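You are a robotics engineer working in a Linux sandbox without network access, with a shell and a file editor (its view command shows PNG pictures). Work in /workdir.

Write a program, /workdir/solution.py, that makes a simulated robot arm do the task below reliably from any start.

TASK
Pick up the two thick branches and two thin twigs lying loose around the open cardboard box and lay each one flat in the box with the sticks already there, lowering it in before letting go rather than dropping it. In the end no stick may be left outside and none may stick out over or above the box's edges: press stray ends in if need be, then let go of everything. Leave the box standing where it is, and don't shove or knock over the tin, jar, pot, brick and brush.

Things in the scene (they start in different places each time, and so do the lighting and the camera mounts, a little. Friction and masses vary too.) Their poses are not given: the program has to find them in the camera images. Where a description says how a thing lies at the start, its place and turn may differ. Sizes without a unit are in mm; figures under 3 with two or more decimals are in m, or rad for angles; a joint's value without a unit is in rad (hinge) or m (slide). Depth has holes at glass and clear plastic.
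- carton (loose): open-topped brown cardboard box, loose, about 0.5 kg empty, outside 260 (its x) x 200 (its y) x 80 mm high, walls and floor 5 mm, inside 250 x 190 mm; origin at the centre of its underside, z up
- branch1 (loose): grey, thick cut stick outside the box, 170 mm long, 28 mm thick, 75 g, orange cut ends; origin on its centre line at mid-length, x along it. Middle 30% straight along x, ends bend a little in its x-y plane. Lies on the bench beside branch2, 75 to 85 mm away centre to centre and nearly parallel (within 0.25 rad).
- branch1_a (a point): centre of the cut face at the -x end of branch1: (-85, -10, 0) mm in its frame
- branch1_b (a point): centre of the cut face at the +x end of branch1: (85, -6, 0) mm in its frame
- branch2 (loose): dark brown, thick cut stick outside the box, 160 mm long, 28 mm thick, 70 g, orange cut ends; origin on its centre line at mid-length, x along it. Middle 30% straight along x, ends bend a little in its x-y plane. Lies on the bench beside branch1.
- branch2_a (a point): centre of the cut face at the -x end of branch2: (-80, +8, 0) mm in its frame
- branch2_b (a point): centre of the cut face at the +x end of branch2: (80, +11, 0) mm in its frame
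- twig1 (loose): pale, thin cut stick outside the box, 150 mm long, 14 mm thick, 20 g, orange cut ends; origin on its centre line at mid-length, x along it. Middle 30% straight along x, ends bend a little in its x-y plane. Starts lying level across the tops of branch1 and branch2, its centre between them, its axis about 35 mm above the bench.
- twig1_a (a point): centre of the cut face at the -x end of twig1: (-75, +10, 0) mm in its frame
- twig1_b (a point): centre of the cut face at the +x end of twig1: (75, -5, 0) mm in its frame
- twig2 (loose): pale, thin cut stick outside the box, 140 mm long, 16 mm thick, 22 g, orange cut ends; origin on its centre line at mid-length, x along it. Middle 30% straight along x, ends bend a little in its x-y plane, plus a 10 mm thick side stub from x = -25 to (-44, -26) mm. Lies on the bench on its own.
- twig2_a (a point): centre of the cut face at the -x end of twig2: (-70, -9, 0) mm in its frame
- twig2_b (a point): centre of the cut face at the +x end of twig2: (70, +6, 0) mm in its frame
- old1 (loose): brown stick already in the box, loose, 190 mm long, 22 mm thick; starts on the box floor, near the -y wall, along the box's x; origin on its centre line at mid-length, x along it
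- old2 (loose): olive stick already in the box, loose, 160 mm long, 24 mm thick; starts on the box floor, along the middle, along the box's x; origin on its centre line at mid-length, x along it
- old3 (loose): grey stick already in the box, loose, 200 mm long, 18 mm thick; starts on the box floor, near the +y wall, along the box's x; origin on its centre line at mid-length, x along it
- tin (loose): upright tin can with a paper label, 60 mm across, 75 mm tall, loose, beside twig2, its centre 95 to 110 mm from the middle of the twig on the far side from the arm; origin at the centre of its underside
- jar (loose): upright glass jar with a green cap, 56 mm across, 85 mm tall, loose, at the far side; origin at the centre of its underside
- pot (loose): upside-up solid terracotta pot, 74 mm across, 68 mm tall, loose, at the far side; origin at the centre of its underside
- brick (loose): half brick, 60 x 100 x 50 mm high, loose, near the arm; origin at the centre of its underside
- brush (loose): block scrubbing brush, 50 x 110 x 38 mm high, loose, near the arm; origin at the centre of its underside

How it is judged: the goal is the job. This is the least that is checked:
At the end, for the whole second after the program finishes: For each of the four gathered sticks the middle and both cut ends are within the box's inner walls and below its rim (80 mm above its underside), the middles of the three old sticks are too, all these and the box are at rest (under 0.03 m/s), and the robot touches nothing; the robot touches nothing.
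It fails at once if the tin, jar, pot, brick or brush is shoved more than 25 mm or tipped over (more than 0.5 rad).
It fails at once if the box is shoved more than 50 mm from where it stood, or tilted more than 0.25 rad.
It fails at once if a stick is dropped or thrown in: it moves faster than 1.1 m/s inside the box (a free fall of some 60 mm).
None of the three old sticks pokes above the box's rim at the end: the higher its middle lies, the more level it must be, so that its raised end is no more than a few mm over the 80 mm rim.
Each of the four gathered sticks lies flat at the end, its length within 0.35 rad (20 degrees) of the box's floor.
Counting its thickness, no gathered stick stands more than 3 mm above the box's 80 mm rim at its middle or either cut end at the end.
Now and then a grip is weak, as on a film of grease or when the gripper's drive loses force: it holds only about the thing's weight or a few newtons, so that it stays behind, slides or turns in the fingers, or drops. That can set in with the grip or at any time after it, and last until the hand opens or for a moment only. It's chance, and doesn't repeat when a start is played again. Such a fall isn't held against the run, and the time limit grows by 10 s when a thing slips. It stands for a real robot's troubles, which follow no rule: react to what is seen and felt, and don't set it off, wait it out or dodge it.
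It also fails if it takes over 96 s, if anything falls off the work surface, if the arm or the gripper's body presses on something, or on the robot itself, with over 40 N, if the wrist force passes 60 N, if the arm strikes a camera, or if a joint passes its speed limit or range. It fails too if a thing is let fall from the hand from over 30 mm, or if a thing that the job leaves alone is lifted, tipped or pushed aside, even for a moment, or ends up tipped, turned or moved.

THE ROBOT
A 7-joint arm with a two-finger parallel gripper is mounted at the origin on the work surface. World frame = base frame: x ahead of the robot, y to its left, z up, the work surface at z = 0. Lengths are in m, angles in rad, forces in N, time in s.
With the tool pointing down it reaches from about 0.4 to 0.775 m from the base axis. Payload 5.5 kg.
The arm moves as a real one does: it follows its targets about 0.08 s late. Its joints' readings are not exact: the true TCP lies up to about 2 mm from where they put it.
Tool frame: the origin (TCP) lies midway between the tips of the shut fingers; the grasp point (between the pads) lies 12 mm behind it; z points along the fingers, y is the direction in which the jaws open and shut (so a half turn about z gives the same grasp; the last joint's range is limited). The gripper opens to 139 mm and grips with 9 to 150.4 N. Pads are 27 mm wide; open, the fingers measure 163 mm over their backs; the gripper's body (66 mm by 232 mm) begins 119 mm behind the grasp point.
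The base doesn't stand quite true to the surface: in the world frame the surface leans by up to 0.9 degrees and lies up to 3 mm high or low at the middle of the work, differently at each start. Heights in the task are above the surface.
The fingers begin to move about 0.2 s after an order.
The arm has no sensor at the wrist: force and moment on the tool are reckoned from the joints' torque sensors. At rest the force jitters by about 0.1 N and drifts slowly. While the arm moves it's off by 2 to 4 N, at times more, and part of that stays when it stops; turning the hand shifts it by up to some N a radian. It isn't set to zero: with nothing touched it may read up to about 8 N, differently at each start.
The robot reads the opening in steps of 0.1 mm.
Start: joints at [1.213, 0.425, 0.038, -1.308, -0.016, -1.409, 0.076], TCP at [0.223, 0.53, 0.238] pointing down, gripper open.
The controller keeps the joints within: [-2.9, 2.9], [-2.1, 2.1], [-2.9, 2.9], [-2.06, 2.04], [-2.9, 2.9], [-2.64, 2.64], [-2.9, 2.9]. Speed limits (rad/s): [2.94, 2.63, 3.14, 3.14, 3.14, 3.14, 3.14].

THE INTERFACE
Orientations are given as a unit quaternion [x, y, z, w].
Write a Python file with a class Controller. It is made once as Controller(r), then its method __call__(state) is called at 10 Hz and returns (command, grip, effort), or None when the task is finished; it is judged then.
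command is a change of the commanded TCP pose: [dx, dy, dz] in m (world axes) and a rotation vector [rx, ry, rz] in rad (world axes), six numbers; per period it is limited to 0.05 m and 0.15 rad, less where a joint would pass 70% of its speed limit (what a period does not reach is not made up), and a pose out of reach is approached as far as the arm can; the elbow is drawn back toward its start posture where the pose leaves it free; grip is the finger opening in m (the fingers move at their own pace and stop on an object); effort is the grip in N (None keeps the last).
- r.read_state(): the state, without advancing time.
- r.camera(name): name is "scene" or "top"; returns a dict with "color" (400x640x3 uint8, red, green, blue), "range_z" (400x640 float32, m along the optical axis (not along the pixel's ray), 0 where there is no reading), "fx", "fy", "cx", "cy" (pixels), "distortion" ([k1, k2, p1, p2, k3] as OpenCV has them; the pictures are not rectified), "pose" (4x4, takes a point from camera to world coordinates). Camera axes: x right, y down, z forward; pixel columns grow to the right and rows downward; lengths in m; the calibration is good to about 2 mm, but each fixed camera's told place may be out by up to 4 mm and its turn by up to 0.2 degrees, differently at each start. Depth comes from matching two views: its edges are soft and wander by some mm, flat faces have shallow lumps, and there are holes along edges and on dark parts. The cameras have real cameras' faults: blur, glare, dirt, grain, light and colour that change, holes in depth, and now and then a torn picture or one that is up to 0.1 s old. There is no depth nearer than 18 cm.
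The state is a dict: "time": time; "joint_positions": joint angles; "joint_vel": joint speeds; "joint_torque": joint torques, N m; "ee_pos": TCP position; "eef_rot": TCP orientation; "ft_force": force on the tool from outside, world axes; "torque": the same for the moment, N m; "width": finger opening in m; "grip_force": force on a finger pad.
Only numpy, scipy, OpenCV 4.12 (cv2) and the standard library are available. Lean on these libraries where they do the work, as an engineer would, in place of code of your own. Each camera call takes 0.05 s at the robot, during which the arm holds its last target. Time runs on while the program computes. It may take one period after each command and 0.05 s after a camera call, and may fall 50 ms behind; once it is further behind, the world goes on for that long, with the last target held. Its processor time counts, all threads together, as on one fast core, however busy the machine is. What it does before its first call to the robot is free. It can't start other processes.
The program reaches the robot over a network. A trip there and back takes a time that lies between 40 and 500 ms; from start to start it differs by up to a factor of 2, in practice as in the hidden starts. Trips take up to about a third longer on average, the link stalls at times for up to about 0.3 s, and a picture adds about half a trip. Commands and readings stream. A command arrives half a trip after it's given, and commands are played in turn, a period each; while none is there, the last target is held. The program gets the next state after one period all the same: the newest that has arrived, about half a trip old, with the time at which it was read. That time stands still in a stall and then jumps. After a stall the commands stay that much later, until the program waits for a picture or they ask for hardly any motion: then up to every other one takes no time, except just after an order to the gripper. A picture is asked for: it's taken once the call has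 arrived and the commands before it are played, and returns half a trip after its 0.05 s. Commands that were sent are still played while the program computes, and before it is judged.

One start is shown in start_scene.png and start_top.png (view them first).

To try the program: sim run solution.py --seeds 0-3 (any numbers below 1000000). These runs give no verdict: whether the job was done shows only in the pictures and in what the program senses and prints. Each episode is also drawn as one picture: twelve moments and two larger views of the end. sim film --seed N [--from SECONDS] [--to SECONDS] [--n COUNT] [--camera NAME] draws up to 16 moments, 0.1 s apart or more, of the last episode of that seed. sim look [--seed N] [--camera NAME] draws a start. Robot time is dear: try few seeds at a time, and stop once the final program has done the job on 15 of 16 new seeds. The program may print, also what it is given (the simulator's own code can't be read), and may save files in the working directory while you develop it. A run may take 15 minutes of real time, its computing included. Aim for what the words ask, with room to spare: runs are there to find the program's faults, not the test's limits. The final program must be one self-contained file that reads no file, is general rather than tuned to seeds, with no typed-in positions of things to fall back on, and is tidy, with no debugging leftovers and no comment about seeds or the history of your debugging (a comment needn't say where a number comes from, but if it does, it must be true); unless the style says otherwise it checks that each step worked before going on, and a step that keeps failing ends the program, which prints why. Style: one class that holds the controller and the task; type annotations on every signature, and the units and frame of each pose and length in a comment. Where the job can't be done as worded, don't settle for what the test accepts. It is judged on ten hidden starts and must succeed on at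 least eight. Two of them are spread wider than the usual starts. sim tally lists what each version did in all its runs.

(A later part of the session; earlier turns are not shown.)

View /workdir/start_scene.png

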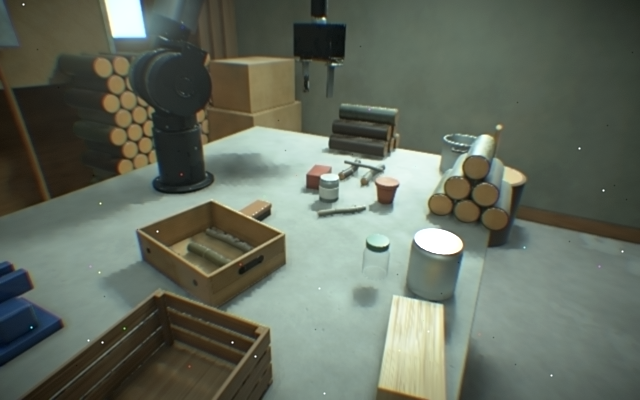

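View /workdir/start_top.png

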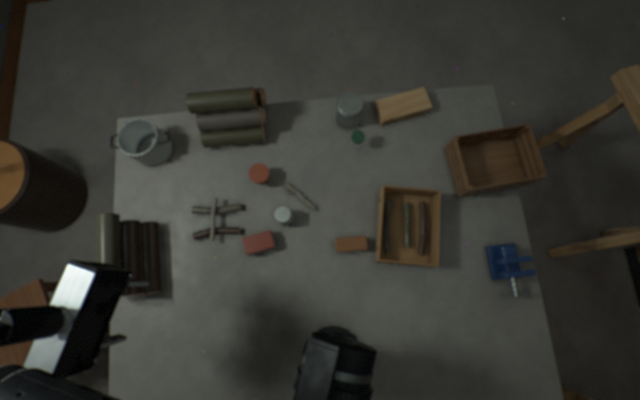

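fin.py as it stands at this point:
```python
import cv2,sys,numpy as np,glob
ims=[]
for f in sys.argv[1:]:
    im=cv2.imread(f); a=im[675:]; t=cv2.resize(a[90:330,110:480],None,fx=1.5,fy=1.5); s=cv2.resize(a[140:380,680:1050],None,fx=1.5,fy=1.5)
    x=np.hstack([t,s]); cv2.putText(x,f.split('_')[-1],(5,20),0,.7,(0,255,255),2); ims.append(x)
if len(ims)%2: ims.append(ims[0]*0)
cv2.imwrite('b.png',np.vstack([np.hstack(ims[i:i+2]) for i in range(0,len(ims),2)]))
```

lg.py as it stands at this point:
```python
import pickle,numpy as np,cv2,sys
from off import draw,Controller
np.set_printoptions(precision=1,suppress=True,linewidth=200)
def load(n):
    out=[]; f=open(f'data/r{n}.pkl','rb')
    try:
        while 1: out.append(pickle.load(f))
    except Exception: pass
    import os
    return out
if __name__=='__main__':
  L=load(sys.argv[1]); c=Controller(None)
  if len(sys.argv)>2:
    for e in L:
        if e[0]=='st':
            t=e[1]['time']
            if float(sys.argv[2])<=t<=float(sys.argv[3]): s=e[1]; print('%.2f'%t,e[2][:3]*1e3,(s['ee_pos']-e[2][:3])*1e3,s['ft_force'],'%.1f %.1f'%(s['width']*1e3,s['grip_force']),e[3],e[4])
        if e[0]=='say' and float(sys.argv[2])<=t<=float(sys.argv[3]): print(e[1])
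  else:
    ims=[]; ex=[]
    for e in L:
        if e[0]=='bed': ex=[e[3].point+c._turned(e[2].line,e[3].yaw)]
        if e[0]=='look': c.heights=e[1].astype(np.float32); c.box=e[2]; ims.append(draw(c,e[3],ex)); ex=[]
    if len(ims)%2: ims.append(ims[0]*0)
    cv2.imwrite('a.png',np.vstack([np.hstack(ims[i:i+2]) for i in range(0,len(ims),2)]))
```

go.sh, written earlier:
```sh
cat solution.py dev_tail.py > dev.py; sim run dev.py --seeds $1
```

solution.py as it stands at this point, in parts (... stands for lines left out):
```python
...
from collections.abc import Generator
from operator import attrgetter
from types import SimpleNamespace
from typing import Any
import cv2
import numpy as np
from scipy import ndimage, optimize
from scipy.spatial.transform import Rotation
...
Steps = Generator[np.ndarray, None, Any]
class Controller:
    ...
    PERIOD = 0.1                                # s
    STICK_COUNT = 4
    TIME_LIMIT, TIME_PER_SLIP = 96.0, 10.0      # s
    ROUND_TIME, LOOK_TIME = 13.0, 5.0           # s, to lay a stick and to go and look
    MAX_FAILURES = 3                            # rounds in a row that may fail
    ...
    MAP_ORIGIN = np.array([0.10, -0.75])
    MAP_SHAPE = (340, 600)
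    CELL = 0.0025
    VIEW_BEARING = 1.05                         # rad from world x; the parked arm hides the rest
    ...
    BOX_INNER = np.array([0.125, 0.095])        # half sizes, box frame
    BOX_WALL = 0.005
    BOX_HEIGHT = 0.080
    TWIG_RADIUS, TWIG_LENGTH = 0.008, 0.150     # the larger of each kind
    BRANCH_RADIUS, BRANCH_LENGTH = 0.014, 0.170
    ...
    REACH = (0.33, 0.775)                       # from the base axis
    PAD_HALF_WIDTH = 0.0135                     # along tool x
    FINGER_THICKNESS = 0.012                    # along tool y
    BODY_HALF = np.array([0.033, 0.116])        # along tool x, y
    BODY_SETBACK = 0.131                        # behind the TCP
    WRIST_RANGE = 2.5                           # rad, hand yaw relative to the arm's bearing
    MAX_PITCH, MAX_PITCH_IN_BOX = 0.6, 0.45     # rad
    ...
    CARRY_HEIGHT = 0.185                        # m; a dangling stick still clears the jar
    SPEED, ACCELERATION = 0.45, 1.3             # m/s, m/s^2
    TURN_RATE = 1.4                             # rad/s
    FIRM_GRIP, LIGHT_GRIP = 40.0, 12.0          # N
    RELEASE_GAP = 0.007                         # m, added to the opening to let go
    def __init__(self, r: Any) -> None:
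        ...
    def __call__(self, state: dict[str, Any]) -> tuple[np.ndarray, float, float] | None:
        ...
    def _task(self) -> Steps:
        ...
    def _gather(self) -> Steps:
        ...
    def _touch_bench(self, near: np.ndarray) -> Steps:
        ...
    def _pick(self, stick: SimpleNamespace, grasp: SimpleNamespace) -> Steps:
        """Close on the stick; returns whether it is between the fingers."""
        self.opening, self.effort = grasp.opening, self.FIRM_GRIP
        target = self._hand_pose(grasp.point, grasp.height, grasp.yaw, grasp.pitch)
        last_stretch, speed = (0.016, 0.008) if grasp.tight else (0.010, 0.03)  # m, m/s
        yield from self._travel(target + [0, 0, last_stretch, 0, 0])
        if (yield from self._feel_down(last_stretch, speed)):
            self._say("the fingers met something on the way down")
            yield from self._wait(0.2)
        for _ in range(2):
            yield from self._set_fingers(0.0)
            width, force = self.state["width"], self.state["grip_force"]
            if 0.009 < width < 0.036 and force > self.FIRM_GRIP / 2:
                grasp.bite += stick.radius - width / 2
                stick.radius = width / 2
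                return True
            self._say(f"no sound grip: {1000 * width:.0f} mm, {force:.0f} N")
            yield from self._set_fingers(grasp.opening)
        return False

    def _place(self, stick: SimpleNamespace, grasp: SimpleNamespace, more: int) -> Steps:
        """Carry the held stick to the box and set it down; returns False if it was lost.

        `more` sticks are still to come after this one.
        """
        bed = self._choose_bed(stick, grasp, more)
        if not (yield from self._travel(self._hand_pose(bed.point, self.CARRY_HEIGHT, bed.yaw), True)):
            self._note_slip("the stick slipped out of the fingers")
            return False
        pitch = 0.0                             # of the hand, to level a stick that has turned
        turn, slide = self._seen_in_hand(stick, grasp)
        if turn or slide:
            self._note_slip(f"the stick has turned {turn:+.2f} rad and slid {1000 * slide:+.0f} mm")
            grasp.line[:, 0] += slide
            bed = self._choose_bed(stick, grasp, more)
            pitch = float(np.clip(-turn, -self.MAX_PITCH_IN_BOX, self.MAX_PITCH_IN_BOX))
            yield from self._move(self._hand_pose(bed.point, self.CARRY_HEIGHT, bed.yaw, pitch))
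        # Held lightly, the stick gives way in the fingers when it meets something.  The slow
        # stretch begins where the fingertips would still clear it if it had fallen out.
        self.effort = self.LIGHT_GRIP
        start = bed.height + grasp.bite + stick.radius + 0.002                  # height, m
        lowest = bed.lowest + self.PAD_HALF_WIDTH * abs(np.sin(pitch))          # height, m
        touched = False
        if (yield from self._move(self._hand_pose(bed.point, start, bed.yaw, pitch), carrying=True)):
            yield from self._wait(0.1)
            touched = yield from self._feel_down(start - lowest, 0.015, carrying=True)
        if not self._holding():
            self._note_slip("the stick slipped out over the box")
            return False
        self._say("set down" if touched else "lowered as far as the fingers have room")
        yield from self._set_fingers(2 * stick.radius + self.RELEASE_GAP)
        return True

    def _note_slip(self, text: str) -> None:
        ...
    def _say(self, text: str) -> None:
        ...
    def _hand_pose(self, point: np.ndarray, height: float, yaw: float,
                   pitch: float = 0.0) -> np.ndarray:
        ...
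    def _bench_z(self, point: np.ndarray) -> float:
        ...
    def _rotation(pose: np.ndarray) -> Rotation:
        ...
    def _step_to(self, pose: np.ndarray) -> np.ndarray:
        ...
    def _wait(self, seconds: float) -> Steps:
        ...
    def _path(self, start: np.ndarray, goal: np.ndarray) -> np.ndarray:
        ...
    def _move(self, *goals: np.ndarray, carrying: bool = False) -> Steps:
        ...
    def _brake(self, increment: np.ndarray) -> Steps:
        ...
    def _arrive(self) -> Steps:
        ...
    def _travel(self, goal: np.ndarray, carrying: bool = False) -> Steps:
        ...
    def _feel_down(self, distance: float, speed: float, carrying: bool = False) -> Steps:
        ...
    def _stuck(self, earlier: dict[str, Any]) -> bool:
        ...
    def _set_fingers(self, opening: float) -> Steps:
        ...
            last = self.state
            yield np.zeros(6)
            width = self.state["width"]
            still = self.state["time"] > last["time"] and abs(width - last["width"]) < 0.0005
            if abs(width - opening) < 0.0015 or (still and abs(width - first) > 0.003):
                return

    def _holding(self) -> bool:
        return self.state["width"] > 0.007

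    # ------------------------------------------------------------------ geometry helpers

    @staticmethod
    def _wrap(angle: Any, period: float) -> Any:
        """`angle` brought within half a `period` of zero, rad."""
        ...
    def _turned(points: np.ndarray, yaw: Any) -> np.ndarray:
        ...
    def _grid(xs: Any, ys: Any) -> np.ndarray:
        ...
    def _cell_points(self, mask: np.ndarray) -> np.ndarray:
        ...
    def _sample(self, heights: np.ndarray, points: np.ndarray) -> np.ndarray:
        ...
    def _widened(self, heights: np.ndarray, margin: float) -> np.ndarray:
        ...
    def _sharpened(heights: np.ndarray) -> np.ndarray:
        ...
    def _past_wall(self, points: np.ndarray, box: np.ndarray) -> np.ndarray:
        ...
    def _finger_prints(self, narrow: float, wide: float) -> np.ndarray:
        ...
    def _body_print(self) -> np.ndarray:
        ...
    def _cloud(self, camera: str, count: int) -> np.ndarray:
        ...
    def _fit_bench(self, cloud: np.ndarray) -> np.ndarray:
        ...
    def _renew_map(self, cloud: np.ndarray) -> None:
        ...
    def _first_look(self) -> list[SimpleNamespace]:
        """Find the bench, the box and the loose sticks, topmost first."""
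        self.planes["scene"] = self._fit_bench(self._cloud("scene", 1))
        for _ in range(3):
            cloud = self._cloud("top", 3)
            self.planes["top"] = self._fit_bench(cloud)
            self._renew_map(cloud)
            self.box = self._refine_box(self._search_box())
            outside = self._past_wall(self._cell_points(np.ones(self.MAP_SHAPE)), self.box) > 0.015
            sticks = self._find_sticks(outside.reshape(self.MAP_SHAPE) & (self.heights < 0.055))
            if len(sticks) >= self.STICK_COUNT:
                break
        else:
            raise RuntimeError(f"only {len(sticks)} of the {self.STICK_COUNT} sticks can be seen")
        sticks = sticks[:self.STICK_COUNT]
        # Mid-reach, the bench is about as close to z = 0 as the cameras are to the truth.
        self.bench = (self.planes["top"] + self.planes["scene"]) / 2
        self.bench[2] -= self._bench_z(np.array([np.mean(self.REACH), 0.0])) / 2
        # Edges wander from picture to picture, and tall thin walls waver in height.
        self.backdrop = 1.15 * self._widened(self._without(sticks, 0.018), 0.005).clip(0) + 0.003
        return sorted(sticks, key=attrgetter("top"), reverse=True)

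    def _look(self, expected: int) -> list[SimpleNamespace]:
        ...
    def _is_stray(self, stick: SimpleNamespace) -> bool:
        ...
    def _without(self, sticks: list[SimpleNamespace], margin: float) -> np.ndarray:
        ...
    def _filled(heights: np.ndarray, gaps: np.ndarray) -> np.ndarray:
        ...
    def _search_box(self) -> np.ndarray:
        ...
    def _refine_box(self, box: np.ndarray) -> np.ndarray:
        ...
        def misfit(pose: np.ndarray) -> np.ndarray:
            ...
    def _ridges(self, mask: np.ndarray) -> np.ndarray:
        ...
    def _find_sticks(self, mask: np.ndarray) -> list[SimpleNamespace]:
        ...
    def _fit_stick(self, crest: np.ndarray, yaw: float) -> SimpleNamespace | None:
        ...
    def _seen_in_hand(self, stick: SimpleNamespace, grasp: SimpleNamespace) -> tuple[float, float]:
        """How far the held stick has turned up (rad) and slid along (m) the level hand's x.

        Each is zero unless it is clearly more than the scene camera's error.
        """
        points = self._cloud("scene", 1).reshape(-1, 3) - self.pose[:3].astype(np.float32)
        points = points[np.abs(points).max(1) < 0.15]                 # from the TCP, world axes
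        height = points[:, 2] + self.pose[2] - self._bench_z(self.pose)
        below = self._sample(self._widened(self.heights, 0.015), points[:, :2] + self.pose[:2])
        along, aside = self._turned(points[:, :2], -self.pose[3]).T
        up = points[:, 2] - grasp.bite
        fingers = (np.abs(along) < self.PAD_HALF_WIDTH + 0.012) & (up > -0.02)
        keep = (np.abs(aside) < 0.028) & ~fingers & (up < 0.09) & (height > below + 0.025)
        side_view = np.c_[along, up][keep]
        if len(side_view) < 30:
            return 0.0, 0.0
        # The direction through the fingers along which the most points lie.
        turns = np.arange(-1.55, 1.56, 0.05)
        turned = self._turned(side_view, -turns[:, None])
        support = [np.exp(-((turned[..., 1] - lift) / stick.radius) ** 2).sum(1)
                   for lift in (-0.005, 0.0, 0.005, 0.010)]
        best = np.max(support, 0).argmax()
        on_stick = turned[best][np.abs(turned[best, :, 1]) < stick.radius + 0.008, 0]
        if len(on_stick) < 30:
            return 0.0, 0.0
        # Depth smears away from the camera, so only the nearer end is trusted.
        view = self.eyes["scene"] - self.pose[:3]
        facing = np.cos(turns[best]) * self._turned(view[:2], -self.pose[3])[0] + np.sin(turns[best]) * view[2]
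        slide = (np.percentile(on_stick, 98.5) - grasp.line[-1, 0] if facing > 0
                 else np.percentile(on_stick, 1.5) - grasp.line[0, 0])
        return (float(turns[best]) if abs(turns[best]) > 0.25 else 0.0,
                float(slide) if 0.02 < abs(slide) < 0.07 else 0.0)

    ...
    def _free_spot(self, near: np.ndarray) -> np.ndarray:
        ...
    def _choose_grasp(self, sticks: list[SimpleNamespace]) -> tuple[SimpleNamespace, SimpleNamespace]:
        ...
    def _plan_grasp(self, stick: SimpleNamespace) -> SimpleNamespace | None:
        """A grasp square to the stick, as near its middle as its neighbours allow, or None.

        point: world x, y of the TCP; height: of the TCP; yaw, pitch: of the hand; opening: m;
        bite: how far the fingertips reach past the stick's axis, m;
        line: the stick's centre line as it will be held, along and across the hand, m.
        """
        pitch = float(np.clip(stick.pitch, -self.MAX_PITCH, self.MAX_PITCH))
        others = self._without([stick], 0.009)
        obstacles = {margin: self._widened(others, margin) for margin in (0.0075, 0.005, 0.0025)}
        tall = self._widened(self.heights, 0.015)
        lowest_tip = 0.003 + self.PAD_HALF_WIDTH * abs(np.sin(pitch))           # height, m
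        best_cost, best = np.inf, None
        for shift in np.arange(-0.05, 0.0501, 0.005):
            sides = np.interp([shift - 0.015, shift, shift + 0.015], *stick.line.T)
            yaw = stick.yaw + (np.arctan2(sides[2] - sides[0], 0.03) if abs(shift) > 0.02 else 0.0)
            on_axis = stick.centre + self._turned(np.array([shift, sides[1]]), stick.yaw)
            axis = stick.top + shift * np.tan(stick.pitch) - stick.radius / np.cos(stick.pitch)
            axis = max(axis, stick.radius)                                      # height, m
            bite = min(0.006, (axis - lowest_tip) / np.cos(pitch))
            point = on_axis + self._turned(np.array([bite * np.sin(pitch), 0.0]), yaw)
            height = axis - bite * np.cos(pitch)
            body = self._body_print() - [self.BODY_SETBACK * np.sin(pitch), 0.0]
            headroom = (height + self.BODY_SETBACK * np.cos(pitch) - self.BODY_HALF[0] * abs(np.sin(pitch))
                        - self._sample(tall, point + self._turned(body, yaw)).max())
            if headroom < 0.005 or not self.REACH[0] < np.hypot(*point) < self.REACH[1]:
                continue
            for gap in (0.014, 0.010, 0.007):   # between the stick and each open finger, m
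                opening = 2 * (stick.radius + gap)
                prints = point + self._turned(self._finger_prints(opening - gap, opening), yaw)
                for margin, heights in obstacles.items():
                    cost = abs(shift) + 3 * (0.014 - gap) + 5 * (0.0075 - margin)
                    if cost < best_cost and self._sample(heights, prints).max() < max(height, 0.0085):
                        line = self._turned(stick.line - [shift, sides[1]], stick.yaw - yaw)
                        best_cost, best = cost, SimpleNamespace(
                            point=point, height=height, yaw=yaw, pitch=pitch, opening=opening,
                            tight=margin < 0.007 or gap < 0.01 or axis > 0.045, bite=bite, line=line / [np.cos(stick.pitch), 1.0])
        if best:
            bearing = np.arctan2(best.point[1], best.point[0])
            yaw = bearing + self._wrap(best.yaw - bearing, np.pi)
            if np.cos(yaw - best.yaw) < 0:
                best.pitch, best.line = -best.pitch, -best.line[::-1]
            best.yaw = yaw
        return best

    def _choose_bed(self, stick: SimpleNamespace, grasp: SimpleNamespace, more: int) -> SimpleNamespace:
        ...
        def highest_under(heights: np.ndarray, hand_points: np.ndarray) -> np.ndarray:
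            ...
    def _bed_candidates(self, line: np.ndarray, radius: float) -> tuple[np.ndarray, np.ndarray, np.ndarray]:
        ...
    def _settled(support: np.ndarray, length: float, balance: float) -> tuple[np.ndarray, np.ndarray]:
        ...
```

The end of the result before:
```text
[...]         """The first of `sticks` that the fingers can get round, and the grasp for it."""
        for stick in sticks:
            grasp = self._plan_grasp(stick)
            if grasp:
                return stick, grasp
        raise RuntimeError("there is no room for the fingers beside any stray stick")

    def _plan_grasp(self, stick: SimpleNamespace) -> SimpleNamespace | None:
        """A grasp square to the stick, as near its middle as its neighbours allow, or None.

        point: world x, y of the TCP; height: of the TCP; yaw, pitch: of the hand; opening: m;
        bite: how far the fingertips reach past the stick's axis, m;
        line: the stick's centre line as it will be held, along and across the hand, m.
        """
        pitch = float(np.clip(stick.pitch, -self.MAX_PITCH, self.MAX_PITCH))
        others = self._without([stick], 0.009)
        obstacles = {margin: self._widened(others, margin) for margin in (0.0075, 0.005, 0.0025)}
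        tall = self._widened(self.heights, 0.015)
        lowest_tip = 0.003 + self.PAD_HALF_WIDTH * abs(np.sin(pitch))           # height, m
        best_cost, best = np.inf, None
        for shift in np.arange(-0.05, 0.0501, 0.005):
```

```bash
cd /workdir; python3 - <<'E'
s=open('solution.py').read()
def rep(a,b):
    global s
    assert s.count(a)==1,a
    s=s.replace(a,b)
rep("""            if 0.009 < width < 0.036 and force > self.FIRM_GRIP / 2:
""","""            on_stick = 0.009 < width < 0.036
            if on_stick and force > self.FIRM_GRIP / 2:
""")
rep("""            yield from self._set_fingers(grasp.opening)
""","""            yield from self._set_fingers(grasp.opening)
            if not on_stick:
                break
""")
rep("""        # Mid-reach, the bench is about as close to z = 0 as the cameras are to the truth.
""","""        # Mid-reach, z = 0 is about as good a guess at the bench as the cameras': average the two.
""")
rep("""        bite: how far the fingertips reach past the stick's axis, m;
""","""        bite: how far the fingertips reach past the stick's axis, m;
        tight: whether the fingers might meet something and must go down slowly;
""")
rep("""        if not (yield from self._travel(self._hand_pose(bed.point, self.CARRY_HEIGHT, bed.yaw), True)):
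""","""        over_bed = self._hand_pose(bed.point, self.CARRY_HEIGHT, bed.yaw)
        if not (yield from self._travel(over_bed, carrying=True)):
""")
rep("""        facing = np.cos(turns[best]) * self._turned(view[:2], -self.pose[3])[0] + np.sin(turns[best]) * view[2]
""","""        facing = (np.cos(turns[best]) * self._turned(view[:2], -self.pose[3])[0]
                  + np.sin(turns[best]) * view[2])
""")
rep('''    def _holding(self) -> bool:
''','''    def _holding(self) -> bool:
        """Whether something keeps the closing fingers apart."""
''')
open('solution.py','w').write(s)
E
sim run solution.py --seeds 100-103; sim run solution.py --seeds 104-107; sim tally | tail -2; python3 fin.py pics/film_*_10[0-7].png
```

View /workdir/b.png

```text
seed 100: ran (65.6 s, 0.54 s of it while the program computed)
  peaks (forces smoothed over 0.04 s; joint_speed as a share of its limit): {'wrist_N': 22.23, 'joint_speed': 0.44}
  printed:
    [  7.2 s] bench touched +1.0 mm from where it was seen
    [ 16.9 s] lowered as far as the fingers have room
    [ 20.7 s] 3 stray stick(s) left
    [ 31.6 s] lowered as far as the fingers have room
    [ 35.2 s] 2 stray stick(s) left
    [ 46.2 s] lowered as far as the fingers have room
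    [ 49.8 s] 1 stray stick(s) left
    [ 60.0 s] lowered as far as the fingers have room
    [ 63.7 s] 0 stray stick(s) left
    [ 63.7 s] done: no stick is seen outside the box, over its edges or steep in it
seed 101: ran (63.12 s, 0.69 s of it while the program computed)
  peaks (forces smoothed over 0.04 s; joint_speed as a share of its limit): {'wrist_N': 23.8, 'joint_speed': 0.42}
  printed:
    [  7.5 s] bench touched +1.4 mm from where it was seen
    [ 18.1 s] lowered as far as the fingers have room
    [ 20.2 s] 3 stray stick(s) left
    [ 32.8 s] lowered as far as the fingers have room
    [ 35.2 s] 2 stray stick(s) left
    [ 46.4 s] set down
    [ 48.6 s] 1 stray stick(s) left
    [ 55.6 s] the stick has turned +0.00 rad and slid -25 mm
    [ 59.0 s] lowered as far as the fingers have room
    [ 61.2 s] 0 stray stick(s) left
    [ 61.2 s] done: no stick is seen outside the box, over its edges or steep in it
seed 102: ran (64.48 s, 0.56 s of it while the program computed)
  peaks (forces smoothed over 0.04 s; joint_speed as a share of its limit): {'wrist_N': 34.43, 'joint_speed': 0.34}
  printed:
    [  7.0 s] bench touched -1.4 mm from where it was seen
    [ 16.9 s] lowered as far as the fingers have room
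    [ 21.1 s] 3 stray stick(s) left
    [ 31.9 s] lowered as far as the fingers have room
    [ 36.1 s] 2 stray stick(s) left
    [ 46.1 s] set down
    [ 50.1 s] 1 stray stick(s) left
    [ 59.0 s] set down
    [ 62.7 s] 0 stray stick(s) left
    [ 62.7 s] done: no stick is seen outside the box, over its edges or steep in it
seed 103: ran (66.41 s, 0.62 s of it while the program computed)
  peaks (forces smoothed over 0.04 s; joint_speed as a share of its limit): {'wrist_N': 36.29, 'joint_speed': 0.36}
  printed:
    [  8.0 s] bench touched +1.2 mm from where it was seen
    [ 17.8 s] lowered as far as the fingers have room
    [ 21.9 s] 3 stray stick(s) left
    [ 32.3 s] lowered as far as the fingers have room
    [ 36.8 s] 2 stray stick(s) left
    [ 47.0 s] set down
    [ 51.3 s] 1 stray stick(s) left
    [ 60.7 s] set down
    [ 64.5 s] 0 stray stick(s) left
    [ 64.5 s] done: no stick is seen outside the box, over its edges or steep in it
seed 100 drawn, picture: /workdir/pics/film_26_100.png
seed 101 drawn, picture: /workdir/pics/film_26_101.png
seed 102 drawn, picture: /workdir/pics/film_26_102.png
seed 103 drawn, picture: /workdir/pics/film_26_103.png
4 run
seed 104: ran (65.08 s, 0.55 s of it while the program computed)
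  peaks (forces smoothed over 0.04 s; joint_speed as a share of its limit): {'wrist_N': 13.72, 'joint_speed': 0.43}
  printed:
    [  7.2 s] bench touched +0.8 mm from where it was seen
    [ 17.6 s] lowered as far as the fingers have room
    [ 21.2 s] 3 stray stick(s) left
    [ 32.8 s] lowered as far as the fingers have room
    [ 35.3 s] 2 stray stick(s) left
    [ 47.3 s] lowered as far as the fingers have room
    [ 49.8 s] 1 stray stick(s) left
    [ 59.7 s] lowered as far as the fingers have room
    [ 63.2 s] 0 stray stick(s) left
    [ 63.2 s] done: no stick is seen outside the box, over its edges or steep in it
seed 105: ran (63.23 s, 0.55 s of it while the program computed)
  peaks (forces smoothed over 0.04 s; joint_speed as a share of its limit): {'wrist_N': 18.53, 'joint_speed': 0.41}
  printed:
    [  5.8 s] bench touched +2.3 mm from where it was seen
    [ 15.2 s] lowered as far as the fingers have room
    [ 19.2 s] 3 stray stick(s) left
    [ 29.1 s] set down
    [ 32.6 s] 2 stray stick(s) left
    [ 43.0 s] set down
    [ 47.3 s] 1 stray stick(s) left
    [ 57.1 s] lowered as far as the fingers have room
    [ 61.4 s] 0 stray stick(s) left
    [ 61.4 s] done: no stick is seen outside the box, over its edges or steep in it
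seed 106: ran (67.63 s, 0.57 s of it while the program computed)
  peaks (forces smoothed over 0.04 s; joint_speed as a share of its limit): {'wrist_N': 20.49, 'joint_speed': 0.44}
  printed:
    [  9.3 s] bench touched +1.2 mm from where it was seen
    [ 19.1 s] lowered as far as the fingers have room
    [ 23.0 s] 3 stray stick(s) left
    [ 35.4 s] lowered as far as the fingers have room
    [ 37.8 s] 2 stray stick(s) left
    [ 50.4 s] lowered as far as the fingers have room
    [ 52.9 s] 1 stray stick(s) left
    [ 63.3 s] lowered as far as the fingers have room
    [ 65.6 s] 0 stray stick(s) left
    [ 65.6 s] done: no stick is seen outside the box, over its edges or steep in it
seed 107: ran (65.63 s, 0.6 s of it while the program computed)
  peaks (forces smoothed over 0.04 s; joint_speed as a share of its limit): {'wrist_N': 40.02, 'joint_speed': 0.42}
  printed:
    [  7.1 s] bench touched +2.7 mm from where it was seen
    [ 16.7 s] lowered as far as the fingers have room
    [ 20.4 s] 3 stray stick(s) left
    [ 30.5 s] lowered as far as the fingers have room
    [ 34.5 s] 2 stray stick(s) left
    [ 46.3 s] lowered as far as the fingers have room
    [ 50.0 s] 1 stray stick(s) left
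    [ 60.0 s] set down
    [ 63.9 s] 0 stray stick(s) left
    [ 63.9 s] done: no stick is seen outside the box, over its edges or steep in it
seed 104 drawn, picture: /workdir/pics/film_30_104.png
seed 105 drawn, picture: /workdir/pics/film_30_105.png
seed 106 drawn, picture: /workdir/pics/film_30_106.png
seed 107 drawn, picture: /workdir/pics/film_30_107.png
4 run
version 12, f1.py: 1 runs, on seeds 10; peak wrist force 23 N, highest fall 9 mm, largest shift of a thing to be left alone 0 mm
version 13, solution.py as it stands: 8 runs, on seeds 100-107; peak wrist force 40 N, highest fall 9 mm, largest shift of a thing to be left alone 0 mm
```

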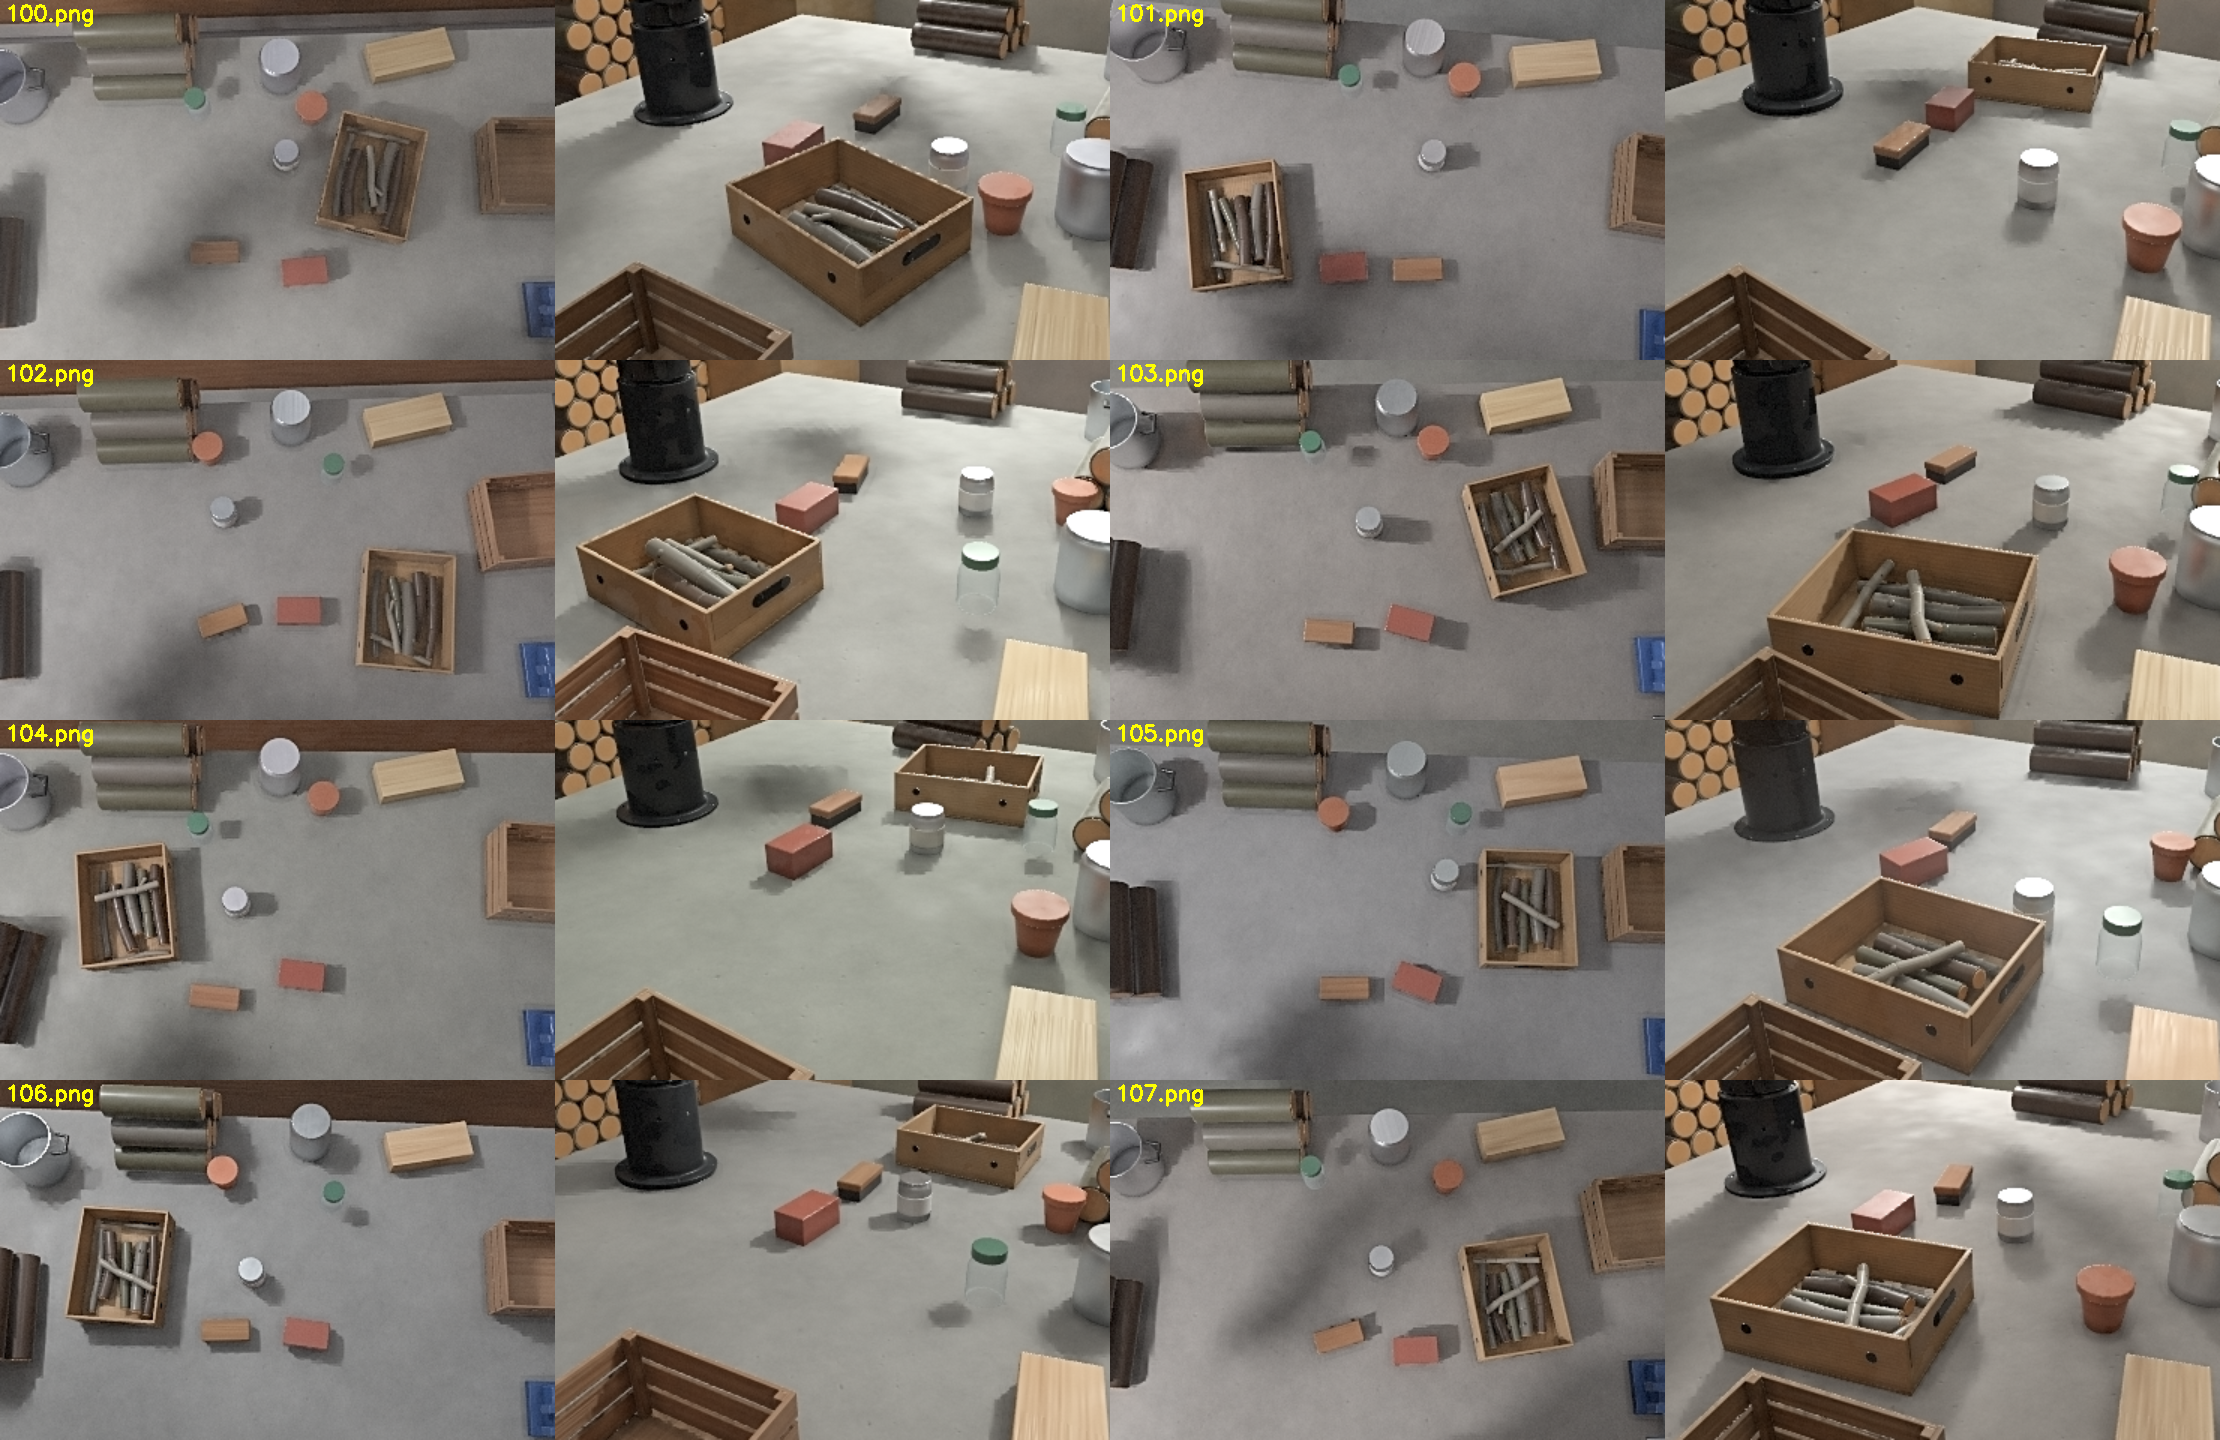

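```bash
cd /workdir; sh go.sh 107 | grep -E "peaks|log|bed"; sh go.sh 103 | grep -E "peaks|log|bed"; cat > pk.py <<'E'
from lg import *
for n in sys.argv[1:]:
    L=load(n); S=[e for e in L if e[0]=='st']; f0=np.median([e[1]['ft_force'] for e in S],0); print('log',n)
    hot=np.array([np.linalg.norm(e[1]['ft_force']-f0)>12 for e in S]); hot=np.convolve(hot,np.ones(5),'same')>0
    for e,h in zip(S,hot):
        if h: print('%.2f'%e[1]['time'],e[2][:3]*1e3,(e[1]['ee_pos']-e[2][:3])*1e3,e[1]['ft_force']-f0,'%.1f %.1f'%(e[1]['grip_force'],e[1]['width']*1e3))
E
python3 pk.py 12 13
```

```text
  peaks (forces smoothed over 0.04 s; joint_speed as a share of its limit): {'wrist_N': 34.87, 'joint_speed': 0.44}
    log 12
    [ 10.4 s] bed w 0.0133 at [ 0.088 -0.   ] -87 deg h 0.026 low 0.026 0
    [ 23.7 s] bed w 0.0277 at [0.004 0.04 ] 6 deg h 0.031 low 0.031 0
    [ 37.4 s] bed w 0.0274 at [-0.008 -0.   ] -5 deg h 0.038 low 0.037 0
    [ 52.0 s] bed w 0.0153 at [ 0.008 -0.005] -62 deg h 0.034 low 0.034 0
  peaks (forces smoothed over 0.04 s; joint_speed as a share of its limit): {'wrist_N': 36.52, 'joint_speed': 0.39}
    log 13
    [ 11.8 s] bed w 0.0133 at [-0.084 -0.   ] -89 deg h 0.029 low 0.027 0
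    [ 25.6 s] bed w 0.0274 at [0.02  0.035] 9 deg h 0.027 low 0.026 0
    [ 39.1 s] bed w 0.0281 at [ 0.012 -0.045] -6 deg h 0.032 low 0.032 0
    [ 54.1 s] bed w 0.0153 at [-0.072 -0.   ] -79 deg h 0.036 low 0.033 0
log 12
6.34 [457.5 122.5  -0.8] [0.2 0.3 1.2] [-0.4 -0.7  0.9] 0.0 10.0
6.44 [457.5 122.5   1.2] [ 0.2  0.3 -1. ] [-1.6  0.   9. ] 4.2 10.0
6.53 [457.5 122.5   9.8] [ 0.2  0.3 -9.6] [-4.1  0.6 19.3] 9.4 10.0
6.64 [457.5 122.5  27.1] [  0.2   0.3 -26.9] [-7.2  1.4 32.7] 16.1 10.0
6.74 [457.5 122.5  52.9] [  0.2   0.3 -52.7] [-3.9  1.6 13.8] 6.6 10.0
6.84 [457.5 122.5  87.3] [ -1.6  -0.5 -84.5] [-0.  -0.5 -1.5] 0.0 10.0
6.94 [457.5 122.5 113.1] [ -2.5  -0.9 -98.5] [ 0.7 -1.3 -3. ] 0.0 11.2
log 13
7.37 [457.5 142.5  -2.5] [0.2 0.3 1.3] [ 1.6 -0.3  0.8] 0.0 10.0
7.47 [457.5 142.5  -2.6] [0.2 0.3 1.3] [0.9 0.  4.5] 1.8 10.0
7.57 [457.5 142.5  -0.4] [ 0.2  0.3 -1. ] [-1.3  0.3 13.6] 6.3 10.0
7.67 [457.5 142.5   8.3] [ 0.2  0.3 -9.7] [-3.7  0.9 23.6] 11.4 10.0
7.77 [457.5 142.5  25.7] [  0.2   0.3 -27.1] [-6.4  1.1 33.7] 16.6 10.0
7.87 [457.5 142.5  51.7] [  0.2   0.3 -53.2] [-3.4  1.3 17.6] 8.6 10.0
7.97 [457.5 142.5  86.5] [ -1.2  -0.4 -86. ] [ 2.3 -1.4 -2.2] 0.0 10.0
8.06 [457.5 142.5 112.6] [  -2.5   -0.8 -103.1] [ 0.2 -1.9 -2.2] 0.0 10.0
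58.31 [ 478.7 -334.2   34.1] [0.2 0.3 4. ] [-1.1  1.4  0.8] 12.0 15.7
58.41 [ 478.7 -334.2   32.6] [0.2 0.3 4. ] [-0.9  0.5  2.9] 12.0 15.7
58.51 [ 478.7 -334.2   35.5] [ 0.2 -0.2  0. ] [-2.8  0.3 15.8] 12.0 15.7
58.61 [ 478.7 -334.2   35.5] [ 0.2 -0.9 -0.7] [-4.7  0.3 20.2] 12.0 15.7
58.71 [ 478.7 -334.2   35.5] [ 0.1 -1.1 -0.6] [-3.5 -0.3 14.2] 12.0 15.7
58.81 [ 478.7 -334.2   35.5] [ 0.4 -0.7 -0.2] [-3.1  0.   7.1] 12.0 15.7
58.91 [ 478.7 -334.2   35.5] [ 0.4 -0.3 -0.5] [-1.8 -0.2  0.7] 0.0 19.0
```

```bash
cd /workdir; (sim run solution.py --seeds 108-111; sim run solution.py --seeds 112-115) | grep -v -E "stray stick\(s\)|drawn|printed"; sim tally | tail -3; python3 fin.py pics/film_*_10[89].png pics/film_*_11[0-5].png
```

View /workdir/b.png

```text
seed 108: ran (60.53 s, 0.6 s of it while the program computed)
  peaks (forces smoothed over 0.04 s; joint_speed as a share of its limit): {'wrist_N': 14.4, 'joint_speed': 0.37}
    [  6.4 s] bench touched +2.6 mm from where it was seen
    [ 15.5 s] lowered as far as the fingers have room
    [ 29.6 s] lowered as far as the fingers have room
    [ 43.5 s] set down
    [ 55.3 s] set down
    [ 58.7 s] done: no stick is seen outside the box, over its edges or steep in it
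seed 109: ran (58.91 s, 0.58 s of it while the program computed)
  peaks (forces smoothed over 0.04 s; joint_speed as a share of its limit): {'wrist_N': 30.35, 'joint_speed': 0.44}
    [  6.8 s] bench touched +1.3 mm from where it was seen
    [ 15.9 s] lowered as far as the fingers have room
    [ 29.8 s] lowered as far as the fingers have room
    [ 43.1 s] lowered as far as the fingers have room
    [ 54.8 s] lowered as far as the fingers have room
    [ 57.1 s] done: no stick is seen outside the box, over its edges or steep in it
seed 110: ran (63.98 s, 0.6 s of it while the program computed)
  peaks (forces smoothed over 0.04 s; joint_speed as a share of its limit): {'wrist_N': 22.75, 'joint_speed': 0.32}
    [  4.9 s] bench touched +5.9 mm from where it was seen
    [ 15.4 s] lowered as far as the fingers have room
    [ 30.2 s] lowered as far as the fingers have room
    [ 44.9 s] set down
    [ 58.3 s] lowered as far as the fingers have room
    [ 62.1 s] done: no stick is seen outside the box, over its edges or steep in it
seed 111: ran (70.48 s, 0.68 s of it while the program computed)
  peaks (forces smoothed over 0.04 s; joint_speed as a share of its limit): {'wrist_N': 14.4, 'joint_speed': 0.39}
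    [  5.6 s] bench touched +3.2 mm from where it was seen
    [ 14.9 s] lowered as far as the fingers have room
    [ 28.6 s] lowered as far as the fingers have room
    [ 42.2 s] lowered as far as the fingers have room
    [ 52.0 s] the stick slipped out of the fingers
    [ 64.7 s] lowered as far as the fingers have room
    [ 68.7 s] done: no stick is seen outside the box, over its edges or steep in it
4 run
seed 112: ran (66.49 s, 0.57 s of it while the program computed)
  peaks (forces smoothed over 0.04 s; joint_speed as a share of its limit): {'wrist_N': 24.97, 'joint_speed': 0.43}
    [  7.2 s] bench touched +0.3 mm from where it was seen
    [ 16.9 s] lowered as far as the fingers have room
    [ 32.3 s] set down
    [ 48.5 s] set down
    [ 61.0 s] set down
    [ 64.6 s] done: no stick is seen outside the box, over its edges or steep in it
seed 113: ran (64.33 s, 0.55 s of it while the program computed)
  peaks (forces smoothed over 0.04 s; joint_speed as a share of its limit): {'wrist_N': 17.18, 'joint_speed': 0.43}
    [  6.4 s] bench touched +3.5 mm from where it was seen
    [ 15.8 s] lowered as far as the fingers have room
    [ 30.8 s] lowered as far as the fingers have room
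    [ 38.8 s] no sound grip: 28 mm, 18 N
    [ 45.5 s] set down
    [ 59.0 s] lowered as far as the fingers have room
    [ 62.6 s] done: no stick is seen outside the box, over its edges or steep in it
seed 114: ran (76.38 s, 0.6 s of it while the program computed)
  peaks (forces smoothed over 0.04 s; joint_speed as a share of its limit): {'wrist_N': 10.66, 'joint_speed': 0.44}
    [  8.8 s] bench touched -0.9 mm from where it was seen
    [ 18.1 s] lowered as far as the fingers have room
    [ 36.7 s] lowered as far as the fingers have room
    [ 45.3 s] the stick slipped out of the fingers
    [ 60.0 s] lowered as far as the fingers have room
    [ 72.3 s] lowered as far as the fingers have room
    [ 74.5 s] done: no stick is seen outside the box, over its edges or steep in it
seed 115: ran (61.94 s, 0.55 s of it while the program computed)
  peaks (forces smoothed over 0.04 s; joint_speed as a share of its limit): {'wrist_N': 12.63, 'joint_speed': 0.38}
    [  8.5 s] bench touched -0.3 mm from where it was seen
    [ 17.4 s] set down
    [ 31.9 s] lowered as far as the fingers have room
    [ 45.9 s] lowered as far as the fingers have room
    [ 57.4 s] set down
    [ 60.1 s] done: no stick is seen outside the box, over its edges or steep in it
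4 run
version 12, f1.py: 1 runs, on seeds 10; peak wrist force 23 N, highest fall 9 mm, largest shift of a thing to be left alone 0 mm
version 13, solution.py as it stands: 16 runs, on seeds 100-115; peak wrist force 40 N, highest fall 9 mm, largest shift of a thing to be left alone 0 mm
version 14, dev.py: 2 runs, on seeds 103,107; peak wrist force 36 N, highest fall 4 mm, largest shift of a thing to be left alone 0 mm
```

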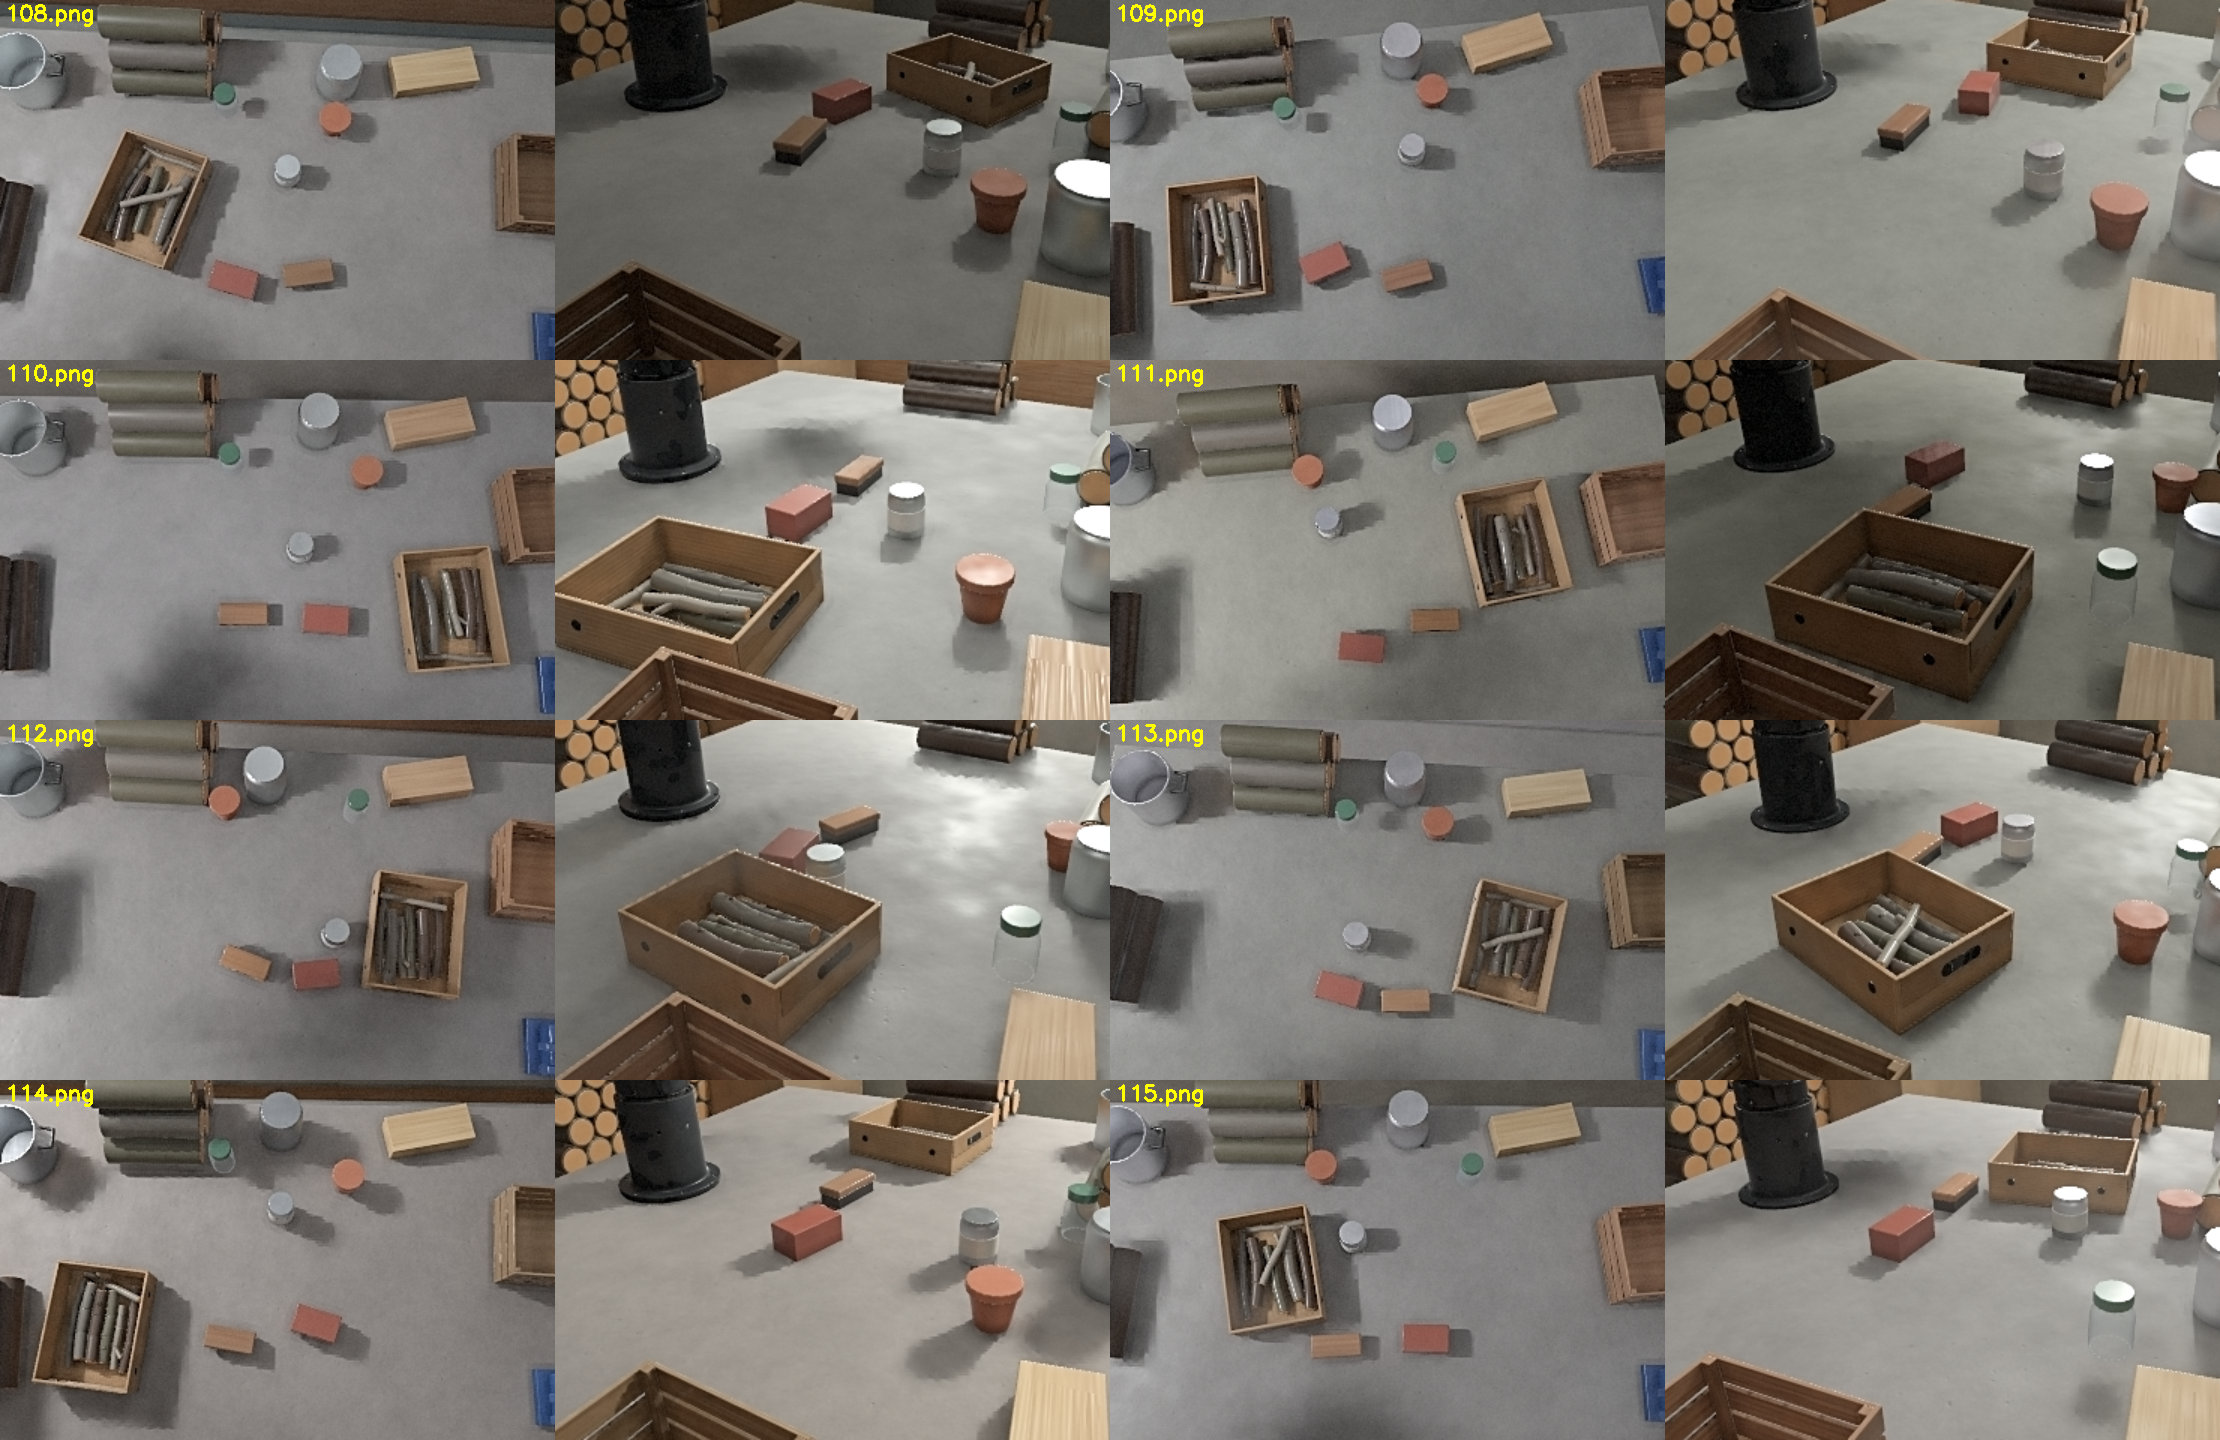

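```bash
cd /workdir; grep -n -i -E "seed|pickle|open\(|debug|lambda|info" solution.py; python3 - <<'E'
import ast
t=ast.parse(open('solution.py').read())
print('classes',[n.name for n in ast.walk(t) if isinstance(n,ast.ClassDef)])
print('unannotated',[n.name for n in ast.walk(t) if isinstance(n,ast.FunctionDef) and (n.returns is None or any(a.annotation is None and a.arg!='self' for a in n.args.args+n.args.kwonlyargs))])
E
mkdir -p dev && mv $(ls *.py | grep -v '^solution.py$') go.sh a.png b.png dev/ && rm -rf data __pycache__; ls; sim tally | grep "as it stands"
```

```text
classes ['Controller']
unannotated []
dev
pics
solution.py
start_scene.png
start_top.png
version 13, solution.py as it stands: 16 runs, on seeds 100-115; peak wrist force 40 N, highest fall 9 mm, largest shift of a thing to be left alone 0 mm
```

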